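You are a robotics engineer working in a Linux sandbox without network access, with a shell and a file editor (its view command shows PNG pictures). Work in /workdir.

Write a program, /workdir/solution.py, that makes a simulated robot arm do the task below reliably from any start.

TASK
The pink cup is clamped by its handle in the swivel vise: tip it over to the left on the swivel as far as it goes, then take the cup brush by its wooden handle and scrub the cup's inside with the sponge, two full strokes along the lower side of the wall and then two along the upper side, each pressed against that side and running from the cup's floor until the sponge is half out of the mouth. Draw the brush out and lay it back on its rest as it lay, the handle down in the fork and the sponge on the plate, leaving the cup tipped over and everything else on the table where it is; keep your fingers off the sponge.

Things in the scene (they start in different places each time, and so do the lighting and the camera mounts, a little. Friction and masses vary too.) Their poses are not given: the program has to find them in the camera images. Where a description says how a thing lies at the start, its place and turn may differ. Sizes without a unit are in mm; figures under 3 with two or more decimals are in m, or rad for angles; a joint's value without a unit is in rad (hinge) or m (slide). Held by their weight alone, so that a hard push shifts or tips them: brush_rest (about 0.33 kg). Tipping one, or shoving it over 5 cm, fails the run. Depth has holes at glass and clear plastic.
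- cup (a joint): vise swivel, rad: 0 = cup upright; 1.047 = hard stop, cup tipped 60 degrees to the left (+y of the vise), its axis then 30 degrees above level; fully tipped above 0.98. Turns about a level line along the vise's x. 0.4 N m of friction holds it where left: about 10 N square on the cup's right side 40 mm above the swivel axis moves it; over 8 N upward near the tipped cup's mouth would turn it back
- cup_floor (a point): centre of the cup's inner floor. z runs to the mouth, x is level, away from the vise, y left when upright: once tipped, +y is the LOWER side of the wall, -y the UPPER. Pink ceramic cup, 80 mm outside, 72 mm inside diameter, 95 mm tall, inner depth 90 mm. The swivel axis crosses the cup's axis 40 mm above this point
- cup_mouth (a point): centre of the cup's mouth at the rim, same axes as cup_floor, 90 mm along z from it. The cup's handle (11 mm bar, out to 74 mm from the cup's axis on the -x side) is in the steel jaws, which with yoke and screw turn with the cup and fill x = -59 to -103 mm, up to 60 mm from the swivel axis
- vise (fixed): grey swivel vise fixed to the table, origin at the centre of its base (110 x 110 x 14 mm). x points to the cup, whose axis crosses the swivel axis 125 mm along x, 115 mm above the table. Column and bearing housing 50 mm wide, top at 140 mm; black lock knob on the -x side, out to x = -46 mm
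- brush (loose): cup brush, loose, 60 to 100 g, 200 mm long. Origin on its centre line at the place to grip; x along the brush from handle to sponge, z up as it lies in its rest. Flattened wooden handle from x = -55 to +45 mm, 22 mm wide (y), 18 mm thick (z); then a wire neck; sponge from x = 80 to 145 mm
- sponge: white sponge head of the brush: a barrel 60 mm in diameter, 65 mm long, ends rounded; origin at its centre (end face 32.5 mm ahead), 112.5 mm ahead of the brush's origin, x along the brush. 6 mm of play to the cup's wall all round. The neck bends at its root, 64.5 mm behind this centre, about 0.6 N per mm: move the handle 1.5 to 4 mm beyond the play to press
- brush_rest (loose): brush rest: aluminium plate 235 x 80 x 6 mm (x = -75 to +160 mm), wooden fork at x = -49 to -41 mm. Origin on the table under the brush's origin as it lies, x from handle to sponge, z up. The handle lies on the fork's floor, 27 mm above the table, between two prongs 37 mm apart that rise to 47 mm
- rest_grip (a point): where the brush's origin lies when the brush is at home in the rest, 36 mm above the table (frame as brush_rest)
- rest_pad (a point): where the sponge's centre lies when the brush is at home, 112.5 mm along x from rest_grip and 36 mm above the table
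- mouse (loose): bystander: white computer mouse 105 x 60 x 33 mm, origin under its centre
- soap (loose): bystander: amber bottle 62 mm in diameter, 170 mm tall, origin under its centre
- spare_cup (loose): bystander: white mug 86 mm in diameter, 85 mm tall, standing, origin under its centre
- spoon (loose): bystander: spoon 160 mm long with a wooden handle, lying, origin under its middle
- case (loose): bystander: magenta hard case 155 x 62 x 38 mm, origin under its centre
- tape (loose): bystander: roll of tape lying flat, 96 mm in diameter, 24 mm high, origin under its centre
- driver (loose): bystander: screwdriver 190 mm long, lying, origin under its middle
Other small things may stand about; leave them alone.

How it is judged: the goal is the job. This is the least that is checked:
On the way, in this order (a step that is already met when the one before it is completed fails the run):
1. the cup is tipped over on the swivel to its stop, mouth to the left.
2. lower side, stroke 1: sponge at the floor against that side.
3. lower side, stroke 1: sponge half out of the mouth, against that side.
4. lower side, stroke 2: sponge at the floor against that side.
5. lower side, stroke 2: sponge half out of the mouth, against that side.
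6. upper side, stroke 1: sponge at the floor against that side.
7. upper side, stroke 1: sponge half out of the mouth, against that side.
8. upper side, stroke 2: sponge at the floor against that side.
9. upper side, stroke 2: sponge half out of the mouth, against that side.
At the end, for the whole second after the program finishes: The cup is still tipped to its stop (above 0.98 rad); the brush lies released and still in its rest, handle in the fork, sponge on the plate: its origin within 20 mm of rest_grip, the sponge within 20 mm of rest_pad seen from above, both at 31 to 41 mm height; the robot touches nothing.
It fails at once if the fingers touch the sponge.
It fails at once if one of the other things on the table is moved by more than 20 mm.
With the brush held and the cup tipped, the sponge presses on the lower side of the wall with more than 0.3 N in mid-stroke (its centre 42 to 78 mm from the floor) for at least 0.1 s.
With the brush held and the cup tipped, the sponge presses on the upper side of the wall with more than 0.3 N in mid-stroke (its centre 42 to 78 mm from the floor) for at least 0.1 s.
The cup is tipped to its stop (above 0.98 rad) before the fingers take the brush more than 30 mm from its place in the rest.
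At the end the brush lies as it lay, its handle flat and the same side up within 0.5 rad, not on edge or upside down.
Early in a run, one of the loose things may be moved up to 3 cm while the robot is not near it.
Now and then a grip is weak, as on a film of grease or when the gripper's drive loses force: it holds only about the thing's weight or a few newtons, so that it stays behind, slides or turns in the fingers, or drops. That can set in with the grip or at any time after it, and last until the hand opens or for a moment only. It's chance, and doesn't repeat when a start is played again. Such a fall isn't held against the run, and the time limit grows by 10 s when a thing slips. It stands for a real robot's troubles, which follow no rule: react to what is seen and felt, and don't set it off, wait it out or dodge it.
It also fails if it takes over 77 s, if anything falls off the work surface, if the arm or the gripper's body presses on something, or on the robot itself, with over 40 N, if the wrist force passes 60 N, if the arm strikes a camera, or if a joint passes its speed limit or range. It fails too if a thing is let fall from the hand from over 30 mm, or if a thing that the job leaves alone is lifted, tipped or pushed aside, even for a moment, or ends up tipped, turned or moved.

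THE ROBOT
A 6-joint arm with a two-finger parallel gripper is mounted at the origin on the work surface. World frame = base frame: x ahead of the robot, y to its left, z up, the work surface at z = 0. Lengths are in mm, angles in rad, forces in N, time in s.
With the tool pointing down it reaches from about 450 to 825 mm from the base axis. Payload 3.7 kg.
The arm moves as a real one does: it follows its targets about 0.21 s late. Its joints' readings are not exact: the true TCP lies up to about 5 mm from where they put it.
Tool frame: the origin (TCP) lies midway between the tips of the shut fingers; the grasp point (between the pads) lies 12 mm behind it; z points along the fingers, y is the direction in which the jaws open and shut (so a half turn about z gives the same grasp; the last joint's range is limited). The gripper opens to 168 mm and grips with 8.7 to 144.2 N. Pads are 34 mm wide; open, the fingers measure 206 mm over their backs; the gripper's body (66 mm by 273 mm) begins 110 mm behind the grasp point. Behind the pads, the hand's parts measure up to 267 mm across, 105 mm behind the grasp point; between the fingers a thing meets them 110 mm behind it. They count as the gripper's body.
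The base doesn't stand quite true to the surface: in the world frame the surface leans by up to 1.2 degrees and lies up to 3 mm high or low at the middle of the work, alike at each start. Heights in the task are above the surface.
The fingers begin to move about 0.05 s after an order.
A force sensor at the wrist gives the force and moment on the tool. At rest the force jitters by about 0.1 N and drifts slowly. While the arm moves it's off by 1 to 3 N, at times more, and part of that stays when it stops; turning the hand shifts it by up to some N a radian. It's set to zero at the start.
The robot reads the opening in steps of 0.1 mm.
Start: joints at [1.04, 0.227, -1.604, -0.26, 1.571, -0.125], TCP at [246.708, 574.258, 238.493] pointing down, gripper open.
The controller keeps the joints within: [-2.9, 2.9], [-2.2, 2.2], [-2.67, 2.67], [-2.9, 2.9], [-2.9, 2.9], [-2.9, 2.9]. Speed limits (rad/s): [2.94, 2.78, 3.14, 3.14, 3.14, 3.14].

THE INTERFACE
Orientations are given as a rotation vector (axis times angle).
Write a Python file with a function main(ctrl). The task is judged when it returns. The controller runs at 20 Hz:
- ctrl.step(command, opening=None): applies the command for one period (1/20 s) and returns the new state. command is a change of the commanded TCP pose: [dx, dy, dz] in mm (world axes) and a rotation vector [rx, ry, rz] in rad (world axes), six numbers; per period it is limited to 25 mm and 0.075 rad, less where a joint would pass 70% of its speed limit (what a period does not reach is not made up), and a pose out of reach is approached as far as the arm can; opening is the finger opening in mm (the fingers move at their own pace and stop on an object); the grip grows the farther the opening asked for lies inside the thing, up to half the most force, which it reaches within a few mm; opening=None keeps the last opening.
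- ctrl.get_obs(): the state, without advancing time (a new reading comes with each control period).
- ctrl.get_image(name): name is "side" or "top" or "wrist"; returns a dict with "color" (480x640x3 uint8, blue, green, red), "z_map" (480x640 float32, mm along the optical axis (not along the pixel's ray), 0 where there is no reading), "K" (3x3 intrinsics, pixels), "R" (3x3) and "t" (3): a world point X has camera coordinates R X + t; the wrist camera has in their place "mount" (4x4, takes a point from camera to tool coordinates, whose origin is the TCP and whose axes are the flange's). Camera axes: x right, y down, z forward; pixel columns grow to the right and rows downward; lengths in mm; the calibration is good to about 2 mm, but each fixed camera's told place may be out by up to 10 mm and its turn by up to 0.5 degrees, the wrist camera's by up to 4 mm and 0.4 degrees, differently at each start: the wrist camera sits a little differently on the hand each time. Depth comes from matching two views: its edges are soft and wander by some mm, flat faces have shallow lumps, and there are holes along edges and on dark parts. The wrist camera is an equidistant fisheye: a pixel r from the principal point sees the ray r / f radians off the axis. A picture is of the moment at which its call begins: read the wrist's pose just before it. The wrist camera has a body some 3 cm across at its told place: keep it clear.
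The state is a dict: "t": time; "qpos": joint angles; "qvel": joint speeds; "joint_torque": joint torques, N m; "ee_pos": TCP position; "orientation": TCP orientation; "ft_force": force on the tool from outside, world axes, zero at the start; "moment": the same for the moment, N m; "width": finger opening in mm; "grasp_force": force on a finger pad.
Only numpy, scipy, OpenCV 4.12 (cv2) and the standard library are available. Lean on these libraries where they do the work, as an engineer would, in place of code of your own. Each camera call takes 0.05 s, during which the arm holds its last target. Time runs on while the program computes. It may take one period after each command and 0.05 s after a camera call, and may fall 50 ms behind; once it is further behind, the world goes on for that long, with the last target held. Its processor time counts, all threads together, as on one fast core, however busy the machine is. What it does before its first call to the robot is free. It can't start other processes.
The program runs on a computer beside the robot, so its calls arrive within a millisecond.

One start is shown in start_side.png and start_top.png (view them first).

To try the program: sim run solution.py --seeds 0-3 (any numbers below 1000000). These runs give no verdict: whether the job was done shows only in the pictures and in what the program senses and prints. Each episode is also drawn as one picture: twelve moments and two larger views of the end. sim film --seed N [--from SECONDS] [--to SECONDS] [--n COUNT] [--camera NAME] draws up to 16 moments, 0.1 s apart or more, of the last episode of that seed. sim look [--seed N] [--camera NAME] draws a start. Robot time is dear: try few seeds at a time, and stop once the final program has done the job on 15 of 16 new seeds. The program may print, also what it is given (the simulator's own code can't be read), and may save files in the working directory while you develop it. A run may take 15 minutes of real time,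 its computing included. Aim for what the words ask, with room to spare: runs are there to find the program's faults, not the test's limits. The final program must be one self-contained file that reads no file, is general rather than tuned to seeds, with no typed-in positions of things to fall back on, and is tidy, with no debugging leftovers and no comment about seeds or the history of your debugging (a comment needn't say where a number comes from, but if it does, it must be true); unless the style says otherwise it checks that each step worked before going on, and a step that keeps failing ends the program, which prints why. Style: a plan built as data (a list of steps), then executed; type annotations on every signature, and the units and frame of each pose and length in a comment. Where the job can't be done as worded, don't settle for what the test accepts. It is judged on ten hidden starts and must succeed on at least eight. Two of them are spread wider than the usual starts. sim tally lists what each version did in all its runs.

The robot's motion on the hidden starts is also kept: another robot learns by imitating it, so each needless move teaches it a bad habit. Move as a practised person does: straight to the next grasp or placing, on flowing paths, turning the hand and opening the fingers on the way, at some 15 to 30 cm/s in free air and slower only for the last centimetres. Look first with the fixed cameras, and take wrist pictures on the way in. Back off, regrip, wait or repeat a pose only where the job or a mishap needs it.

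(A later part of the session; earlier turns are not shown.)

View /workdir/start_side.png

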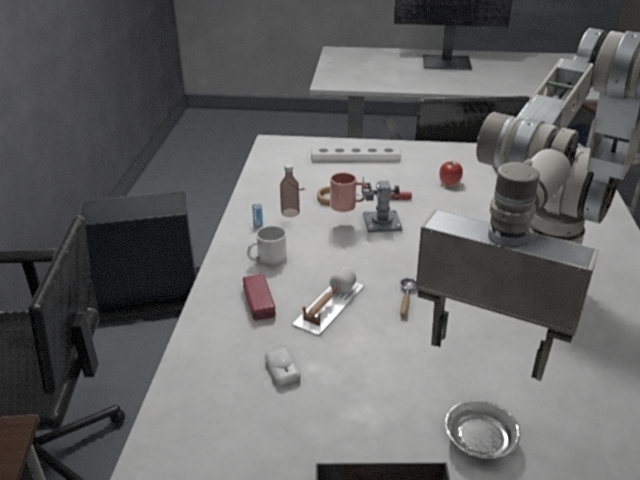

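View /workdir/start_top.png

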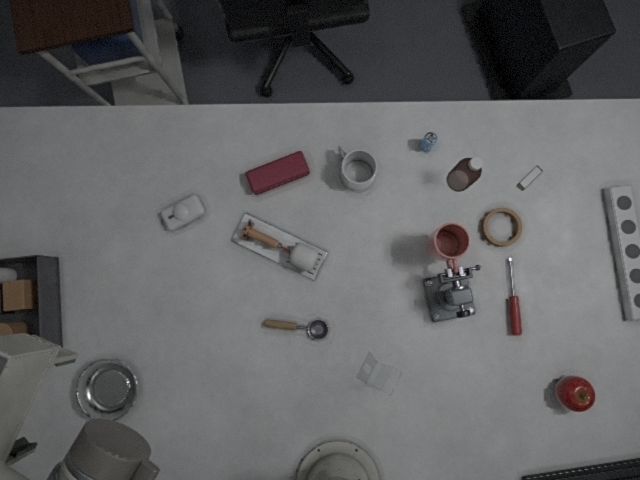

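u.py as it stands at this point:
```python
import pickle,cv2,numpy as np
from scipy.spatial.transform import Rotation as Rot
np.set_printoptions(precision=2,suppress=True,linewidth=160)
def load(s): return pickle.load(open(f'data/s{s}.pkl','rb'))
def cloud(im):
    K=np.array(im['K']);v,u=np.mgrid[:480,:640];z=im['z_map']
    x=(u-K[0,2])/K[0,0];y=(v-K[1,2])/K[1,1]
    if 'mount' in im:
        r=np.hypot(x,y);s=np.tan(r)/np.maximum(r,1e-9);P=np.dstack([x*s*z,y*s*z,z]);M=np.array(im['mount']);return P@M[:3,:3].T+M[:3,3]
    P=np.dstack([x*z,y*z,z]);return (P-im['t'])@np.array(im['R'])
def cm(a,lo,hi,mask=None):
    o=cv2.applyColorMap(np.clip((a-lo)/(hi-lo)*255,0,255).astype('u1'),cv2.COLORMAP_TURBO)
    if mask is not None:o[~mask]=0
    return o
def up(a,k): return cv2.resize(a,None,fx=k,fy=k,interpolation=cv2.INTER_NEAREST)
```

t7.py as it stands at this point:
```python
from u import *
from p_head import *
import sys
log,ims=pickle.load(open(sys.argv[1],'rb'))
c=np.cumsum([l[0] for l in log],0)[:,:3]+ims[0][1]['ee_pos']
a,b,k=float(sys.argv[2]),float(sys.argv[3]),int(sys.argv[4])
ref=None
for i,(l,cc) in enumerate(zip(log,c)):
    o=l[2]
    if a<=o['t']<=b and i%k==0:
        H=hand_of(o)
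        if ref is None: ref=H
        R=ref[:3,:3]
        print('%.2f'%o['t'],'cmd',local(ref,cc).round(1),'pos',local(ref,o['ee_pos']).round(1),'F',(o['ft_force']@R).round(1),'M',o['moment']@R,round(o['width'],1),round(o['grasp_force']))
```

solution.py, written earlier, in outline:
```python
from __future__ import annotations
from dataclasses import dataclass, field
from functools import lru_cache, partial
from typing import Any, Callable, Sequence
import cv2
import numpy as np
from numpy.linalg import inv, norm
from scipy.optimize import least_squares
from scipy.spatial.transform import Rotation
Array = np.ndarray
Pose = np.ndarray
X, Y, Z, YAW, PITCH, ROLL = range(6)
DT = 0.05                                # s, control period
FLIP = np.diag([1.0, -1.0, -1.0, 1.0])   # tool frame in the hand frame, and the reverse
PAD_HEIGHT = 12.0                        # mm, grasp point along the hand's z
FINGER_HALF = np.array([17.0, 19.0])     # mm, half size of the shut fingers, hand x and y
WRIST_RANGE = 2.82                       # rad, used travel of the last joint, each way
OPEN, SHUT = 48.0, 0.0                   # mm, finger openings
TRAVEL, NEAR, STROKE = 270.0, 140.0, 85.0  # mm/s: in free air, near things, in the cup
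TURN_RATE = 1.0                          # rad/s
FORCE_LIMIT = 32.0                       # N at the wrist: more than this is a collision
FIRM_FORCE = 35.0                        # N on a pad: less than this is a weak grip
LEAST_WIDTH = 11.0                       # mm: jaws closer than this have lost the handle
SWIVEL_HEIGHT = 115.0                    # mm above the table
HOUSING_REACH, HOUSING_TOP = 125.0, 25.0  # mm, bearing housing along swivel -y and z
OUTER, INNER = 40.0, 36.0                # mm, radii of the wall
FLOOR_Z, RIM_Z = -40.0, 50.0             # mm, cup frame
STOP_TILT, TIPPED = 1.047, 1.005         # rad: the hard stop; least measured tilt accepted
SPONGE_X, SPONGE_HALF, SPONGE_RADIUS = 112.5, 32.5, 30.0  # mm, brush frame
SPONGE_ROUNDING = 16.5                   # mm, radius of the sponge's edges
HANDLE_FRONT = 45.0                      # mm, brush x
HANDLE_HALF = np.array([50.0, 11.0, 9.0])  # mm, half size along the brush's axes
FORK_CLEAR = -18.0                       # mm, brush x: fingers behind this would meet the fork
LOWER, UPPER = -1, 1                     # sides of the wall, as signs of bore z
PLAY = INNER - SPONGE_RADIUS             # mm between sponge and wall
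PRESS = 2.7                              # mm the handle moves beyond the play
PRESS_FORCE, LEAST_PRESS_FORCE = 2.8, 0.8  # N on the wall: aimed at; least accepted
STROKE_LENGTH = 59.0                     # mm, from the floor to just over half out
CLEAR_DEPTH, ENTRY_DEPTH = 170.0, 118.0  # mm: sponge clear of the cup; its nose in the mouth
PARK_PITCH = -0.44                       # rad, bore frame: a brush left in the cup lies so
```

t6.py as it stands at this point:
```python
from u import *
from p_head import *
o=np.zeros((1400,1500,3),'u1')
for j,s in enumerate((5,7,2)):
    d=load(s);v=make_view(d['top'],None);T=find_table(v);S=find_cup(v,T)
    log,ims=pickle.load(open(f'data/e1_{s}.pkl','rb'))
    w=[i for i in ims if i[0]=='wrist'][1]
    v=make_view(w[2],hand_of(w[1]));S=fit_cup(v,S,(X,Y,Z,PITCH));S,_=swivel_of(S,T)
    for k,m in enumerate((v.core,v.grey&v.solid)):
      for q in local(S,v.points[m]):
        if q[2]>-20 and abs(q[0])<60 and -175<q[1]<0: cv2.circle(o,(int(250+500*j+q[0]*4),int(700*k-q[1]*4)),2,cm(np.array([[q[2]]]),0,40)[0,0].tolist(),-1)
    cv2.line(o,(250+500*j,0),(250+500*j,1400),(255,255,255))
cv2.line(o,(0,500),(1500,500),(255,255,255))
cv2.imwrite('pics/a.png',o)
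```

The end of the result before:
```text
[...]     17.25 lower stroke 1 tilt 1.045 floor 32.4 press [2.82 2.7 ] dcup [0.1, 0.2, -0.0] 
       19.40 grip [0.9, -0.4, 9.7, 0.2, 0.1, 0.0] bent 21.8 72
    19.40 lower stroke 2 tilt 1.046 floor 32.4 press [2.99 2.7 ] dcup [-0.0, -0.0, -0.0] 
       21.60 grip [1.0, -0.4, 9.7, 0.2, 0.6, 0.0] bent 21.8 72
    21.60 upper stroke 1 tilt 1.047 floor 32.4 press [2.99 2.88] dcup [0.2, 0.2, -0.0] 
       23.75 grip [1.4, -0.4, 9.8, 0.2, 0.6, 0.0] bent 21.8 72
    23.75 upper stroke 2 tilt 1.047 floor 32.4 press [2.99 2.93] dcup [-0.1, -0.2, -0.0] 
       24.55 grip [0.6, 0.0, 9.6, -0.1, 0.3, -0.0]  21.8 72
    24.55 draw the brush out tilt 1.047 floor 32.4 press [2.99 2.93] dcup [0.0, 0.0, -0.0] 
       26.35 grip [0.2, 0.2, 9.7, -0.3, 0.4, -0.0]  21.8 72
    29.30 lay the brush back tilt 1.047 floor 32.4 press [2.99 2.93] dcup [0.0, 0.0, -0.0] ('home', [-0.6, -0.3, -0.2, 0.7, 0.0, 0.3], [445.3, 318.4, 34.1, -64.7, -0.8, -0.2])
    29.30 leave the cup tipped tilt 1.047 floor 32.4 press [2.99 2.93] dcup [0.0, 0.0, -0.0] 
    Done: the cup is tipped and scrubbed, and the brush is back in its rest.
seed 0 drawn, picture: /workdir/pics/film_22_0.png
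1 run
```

```bash
cd /workdir; cat > wv.py <<'E'
from u import *
import sys
log,ims=pickle.load(open(sys.argv[1],'rb'));t0=float(sys.argv[2]);n=int(sys.argv[3]) if len(sys.argv)>3 else 9
w=[]
for nm,o,im in ims:
    if o['t']>=t0 and len(w)<n:
        c=im['color'][:380,70:570].copy();cv2.putText(c,'%s %.2f w%.1f'%(nm,o['t'],o['width']),(5,20),0,.6,(0,255,255),2);w.append(c)
while len(w)%3:w.append(w[0]*0)
cv2.imwrite('pics/a.png',np.vstack([np.hstack(w[i:i+3]) for i in range(0,len(w),3)]))
E
python3 wv.py data/a_9.pkl 10 6; python3 t7.py data/a_9.pkl 12.4 15.2 2;  python3 t7.py data/a_9.pkl 9.4 12.4 3
```

View /workdir/pics/a.png

```text
12.40 cmd [19.4  0.3 -1.5] pos [0. 0. 0.] F [-0.  -1.1 -1.2] M [-0.01 -1.22  0.03] 21.8 72
12.50 cmd [26.   0.4 -2. ] pos [ 9.5  0.2 -0.6] F [ 0.5 -0.9 -1.1] M [ 0.02 -1.23  0.01] 21.8 72
12.65 cmd [33.9  0.3 -3.3] pos [20.7  0.2 -1.5] F [ 0.6 -0.9 -1. ] M [-0.01 -1.23  0.03] 21.8 72
12.75 cmd [43.7  0.3 -5.6] pos [26.5  0.5 -1.9] F [ 0.5 -1.  -1.1] M [ 0.01 -1.13  0.02] 21.8 72
12.85 cmd [52.3  0.3 -8.1] pos [33.9  0.8 -2.9] F [-0.1 -0.9 -0.4] M [ 0.01 -1.13  0.02] 21.8 72
12.95 cmd [ 60.4   0.2 -10.5] pos [43.1  0.6 -5.3] F [ 0.4 -1.4 -0.6] M [ 0.01 -1.19  0.02] 21.8 72
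13.05 cmd [ 68.5   0.2 -12.9] pos [51.9  0.3 -8. ] F [ 0.2 -1.2 -0.7] M [ 0.   -1.21  0.01] 21.8 72
13.15 cmd [ 76.5   0.2 -15. ] pos [ 60.2   0.3 -10.4] F [ 0.4 -1.8 -0.4] M [ 0.01 -1.2   0.02] 21.8 72
13.25 cmd [ 80.8   0.1 -16. ] pos [ 68.1   0.3 -12.5] F [ 1.2 -0.8  0.5] M [ 0.01 -1.22  0.01] 21.8 72
13.35 cmd [ 82.    0.1 -16.1] pos [ 74.9   0.3 -14.2] F [ 0.8 -1.2  1.2] M [ 0.02 -1.29  0.04] 21.8 72
13.45 cmd [ 83.2   0.1 -16.2] pos [ 79.    0.3 -15.1] F [ 0.  -1.1  1.6] M [ 0.01 -1.27  0.02] 21.8 72
13.55 cmd [ 84.4   0.1 -16.3] pos [ 80.9   0.4 -15.3] F [-0.6 -1.1  1.9] M [-0.02 -1.22  0.  ] 21.8 72
13.65 cmd [ 85.6   0.2 -16.4] pos [ 82.2   0.5 -15.3] F [-0.5 -0.9  1.9] M [-0.02 -1.19  0.01] 21.8 72
13.75 cmd [ 86.8   0.2 -16.5] pos [ 83.5   0.5 -15.5] F [-0.5 -0.8  1.8] M [ 0.01 -1.2   0.02] 21.8 72
13.85 cmd [ 87.9   0.2 -16.6] pos [ 84.7   0.5 -15.8] F [-5.7 -1.9  3.5] M [-0.21  0.31 -0.01] 21.8 72
13.95 cmd [ 84.8   0.2 -16.4] pos [ 84.7   1.1 -15.8] F [-10.3  -2.8   5.9] M [-0.56  1.33 -0.1 ] 21.8 72
14.05 cmd [ 77.6   0.1 -15.8] pos [ 84.7   1.2 -15.8] F [-8.3 -2.8  5.1] M [-0.55  0.87 -0.08] 21.8 72
14.15 cmd [ 69.3   0.1 -15.1] pos [ 84.    0.6 -15.6] F [ 2.6 -1.   1.1] M [ 0.06 -1.81  0.04] 21.8 72
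14.25 cmd [ 61.    0.1 -14.4] pos [ 78.4   0.2 -15.2] F [ 2.1 -1.7  0.6] M [-0.   -1.73  0.02] 21.8 72
14.35 cmd [ 52.8   0.1 -13.8] pos [ 69.7   0.4 -14.3] F [ 1.2 -0.6  0.6] M [ 0.   -1.58  0.02] 21.8 72
14.45 cmd [ 44.5   0.1 -13.1] pos [ 60.7   0.6 -13.4] F [ 0.9 -0.9  1.3] M [ 0.01 -1.53  0.01] 21.8 72
14.55 cmd [ 36.2   0.1 -12.4] pos [ 52.2   0.5 -12.9] F [ 0.8 -0.1  0.8] M [ 0.01 -1.59  0.03] 21.8 72
14.65 cmd [ 29.    0.  -11.8] pos [ 44.1   0.4 -12.5] F [ 1.3 -0.9  1.5] M [ 0.01 -1.63  0.02] 21.8 72
14.75 cmd [ 25.9   0.  -11.6] pos [ 36.1   0.3 -11.9] F [ 1.  -1.   0.7] M [-0.   -1.51  0.02] 21.8 72
14.85 cmd [ 25.9   0.  -11.6] pos [ 29.8   0.4 -11.3] F [ 0.1 -0.8  1.3] M [-0.   -1.39  0.02] 21.8 72
15.00 cmd [ 25.9   0.  -11.6] pos [ 26.4   0.3 -11.2] F [ 0.4 -0.7  0.6] M [ 0.04 -1.45  0.02] 21.8 72
15.10 cmd [ 25.9   0.  -11.6] pos [ 26.2   0.1 -11.4] F [ 0.6 -0.8  0.4] M [ 0.08 -1.46  0.05] 21.8 72
15.20 cmd [ 25.9   0.  -11.6] pos [ 26.1   0.1 -11.4] F [ 1.1 -0.8  0.5] M [ 0.09 -1.53  0.06] 21.8 72
9.45 cmd [ 0.   0.6 -1.9] pos [0. 0. 0.] F [ 0.8 -1.1 -1.1] M [-0.03  0.01  0.01] 48.0 0
9.60 cmd [ 0.   0.6 -1.9] pos [-0.4  0.6 -0.6] F [ 0.4 -1.  -0.1] M [-0.02  0.03  0.  ] 31.1 0
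9.75 cmd [ 0.   0.6 -1.9] pos [-0.6  0.8 -0.5] F [ 1.1 -1.4  2.1] M [-0.18 -0.09  0.02] 21.8 72
9.90 cmd [0.1 0.6 3.6] pos [-0.6  0.8 -0.6] F [ 1.6 -1.7  4.6] M [-0.3  -0.19  0.04] 21.8 72
10.05 cmd [ 0.3  0.8 17.5] pos [ 0.9 -0.4  0.9] F [ 0.6 -1.4 -1.9] M [-0.03  0.05  0.01] 21.8 72
10.20 cmd [ 0.5  1.1 34.2] pos [ 1.1 -0.3 12.4] F [ 0.3 -1.1 -1.4] M [-0.03  0.04  0.01] 21.8 72
10.40 cmd [ 0.7  1.4 52. ] pos [-0.5  1.6 33.8] F [-0.3 -0.5 -0.8] M [-0.02  0.06  0.  ] 21.9 41
10.55 cmd [ 1.   1.6 71.6] pos [ 0.7  0.9 46.7] F [ 0.4 -1.2 -1.6] M [-0.03  0.03  0.01] 21.8 72
10.70 cmd [ 2.5  3.8 95.5] pos [ 0.8  1.4 65.6] F [ 0.3 -1.4 -2.4] M [-0.04  0.08  0.  ] 21.8 72
10.85 cmd [  7.6  11.2 114.8] pos [ 1.4  3.2 88.1] F [-0.1 -0.5  0.5] M [-0.09  0.11  0.01] 21.8 72
11.00 cmd [ 16.3  23.8 128.3] pos [  4.3   9.6 110. ] F [-0.8 -0.9 -0. ] M [-0.08  0.05  0.01] 21.8 72
11.15 cmd [ 28.3  41.2 142.3] pos [ 12.1  19.7 125.2] F [ 0.4 -1.8 -0.7] M [-0.09 -0.12  0.01] 21.8 72
11.30 cmd [ 40.7  59.1 156.7] pos [ 23.2  35.  138.8] F [ 0.1 -0.9 -0.6] M [ 0.05 -0.35  0.02] 21.8 72
11.45 cmd [ 53.1  77.1 171.2] pos [ 36.3  52.4 152.3] F [ 1.5 -0.6 -0.4] M [ 0.17 -0.63  0.03] 21.8 72
11.65 cmd [ 65.6  95.  184.8] pos [ 53.1  76.9 171.7] F [ 3.2 -0.1 -1.7] M [ 0.57 -0.89  0.01] 21.8 72
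11.80 cmd [ 79.  112.1 191.4] pos [ 63.3  91.6 183.1] F [-0.2 -2.4 -0.7] M [ 0.53 -0.88  0.03] 21.8 72
11.95 cmd [ 93.3 128.4 190.2] pos [ 74.9 107.8 190.8] F [ 0.2 -0.2  0.1] M [ 0.77 -0.9   0.01] 21.8 72
12.10 cmd [106.5 141.8 182.7] pos [ 88.7 124.4 191.4] F [ 0.4 -1.1 -1.2] M [ 0.91 -0.94 -0.  ] 21.8 72
12.25 cmd [116.9 151.8 174.7] pos [101.8 138.  186. ] F [ 1.7  0.8 -1.3] M [ 0.92 -0.93  0.  ] 21.8 72
12.40 cmd [124.6 159.3 168.6] pos [112.7 147.4 178.2] F [ 0.4 -1.2 -1.1] M [ 0.85 -0.88  0.02] 21.8 72
```

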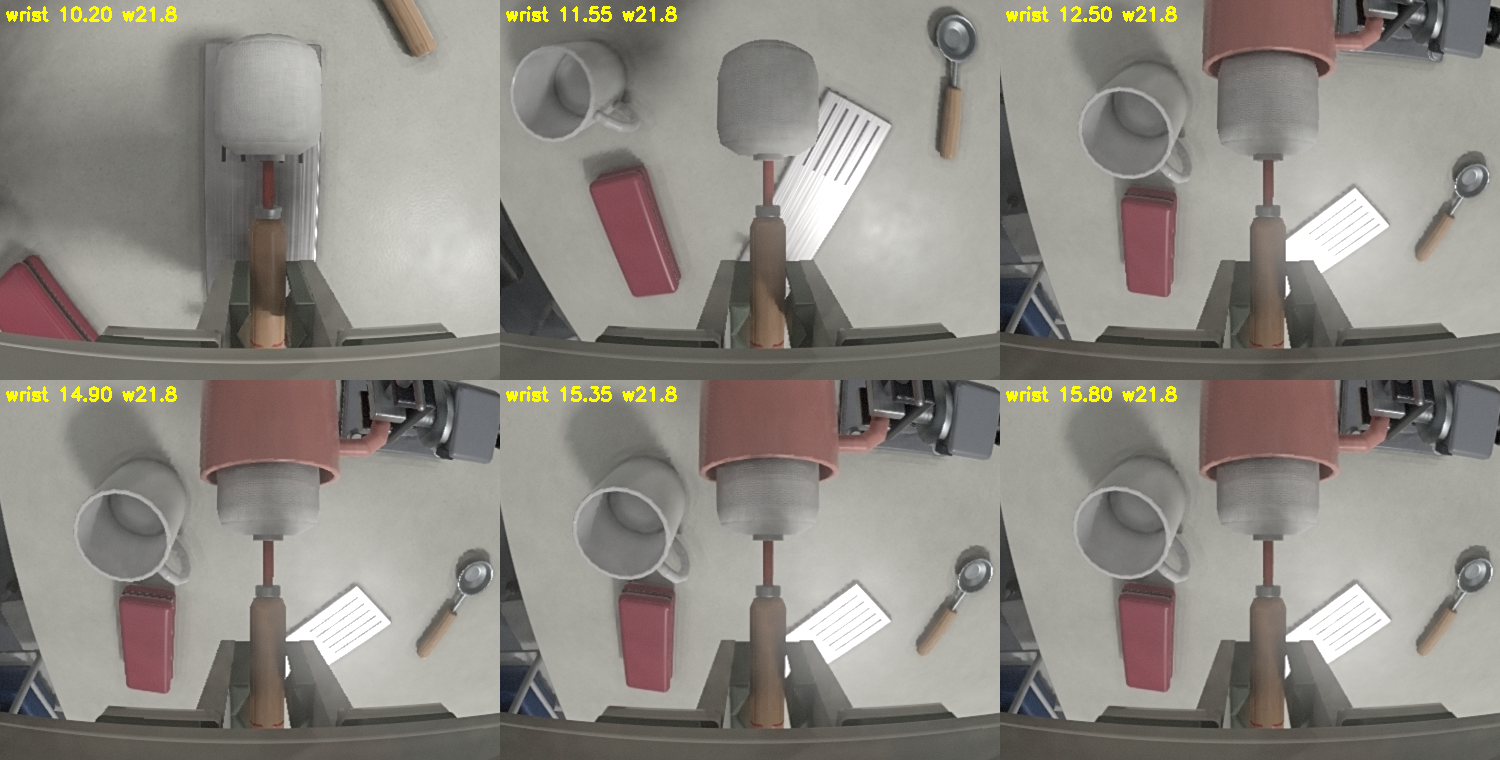

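```bash
cd /workdir; cat > mv.py <<'E'
from u import *
import solution as S, sys
def hand_of(o):
    t=S.frame(*o['ee_pos']);t[:3,:3]=Rot.from_rotvec(o['orientation']).as_matrix();return t@S.FLIP
def get(f,t):
    log,ims=pickle.load(open(f,'rb'));n,o,im=min(ims,key=lambda i:abs(i[1]['t']-t));return S.make_view(im,hand_of(o)),hand_of(o),im,S.find_table(S.make_view(ims[0][2],None))
if __name__=='__main__':
  out=[]
  for a in sys.argv[1:]:
    f,t=a.split(':');v,H,im,T=get(f'data/{f}.pkl',float(t))
    c=im['color'][::2,::2];o=c//2;o[v.pink]=(160,0,160);o[v.wood]=(0,160,160);o[v.smooth&v.wood]=(0,255,255);o[v.smooth&v.grey]=(200,200,200)
    hsv=cv2.cvtColor(cv2.GaussianBlur(im['color'],(3,3),0),cv2.COLOR_BGR2HSV)[::2,::2]
    sl=np.s_[:190,110:220]
    out.append(up(np.vstack([np.hstack([c[sl],o[sl]]),np.hstack([cm(hsv[...,0].astype(float),0,30)[sl],cm(hsv[...,1].astype(float),0,120)[sl]])]),3))
  cv2.imwrite('pics/a.png',np.hstack(out))
E
python3 mv.py a_9:14.9 a_5:15.15 a_0:17.25
```

View /workdir/pics/a.png

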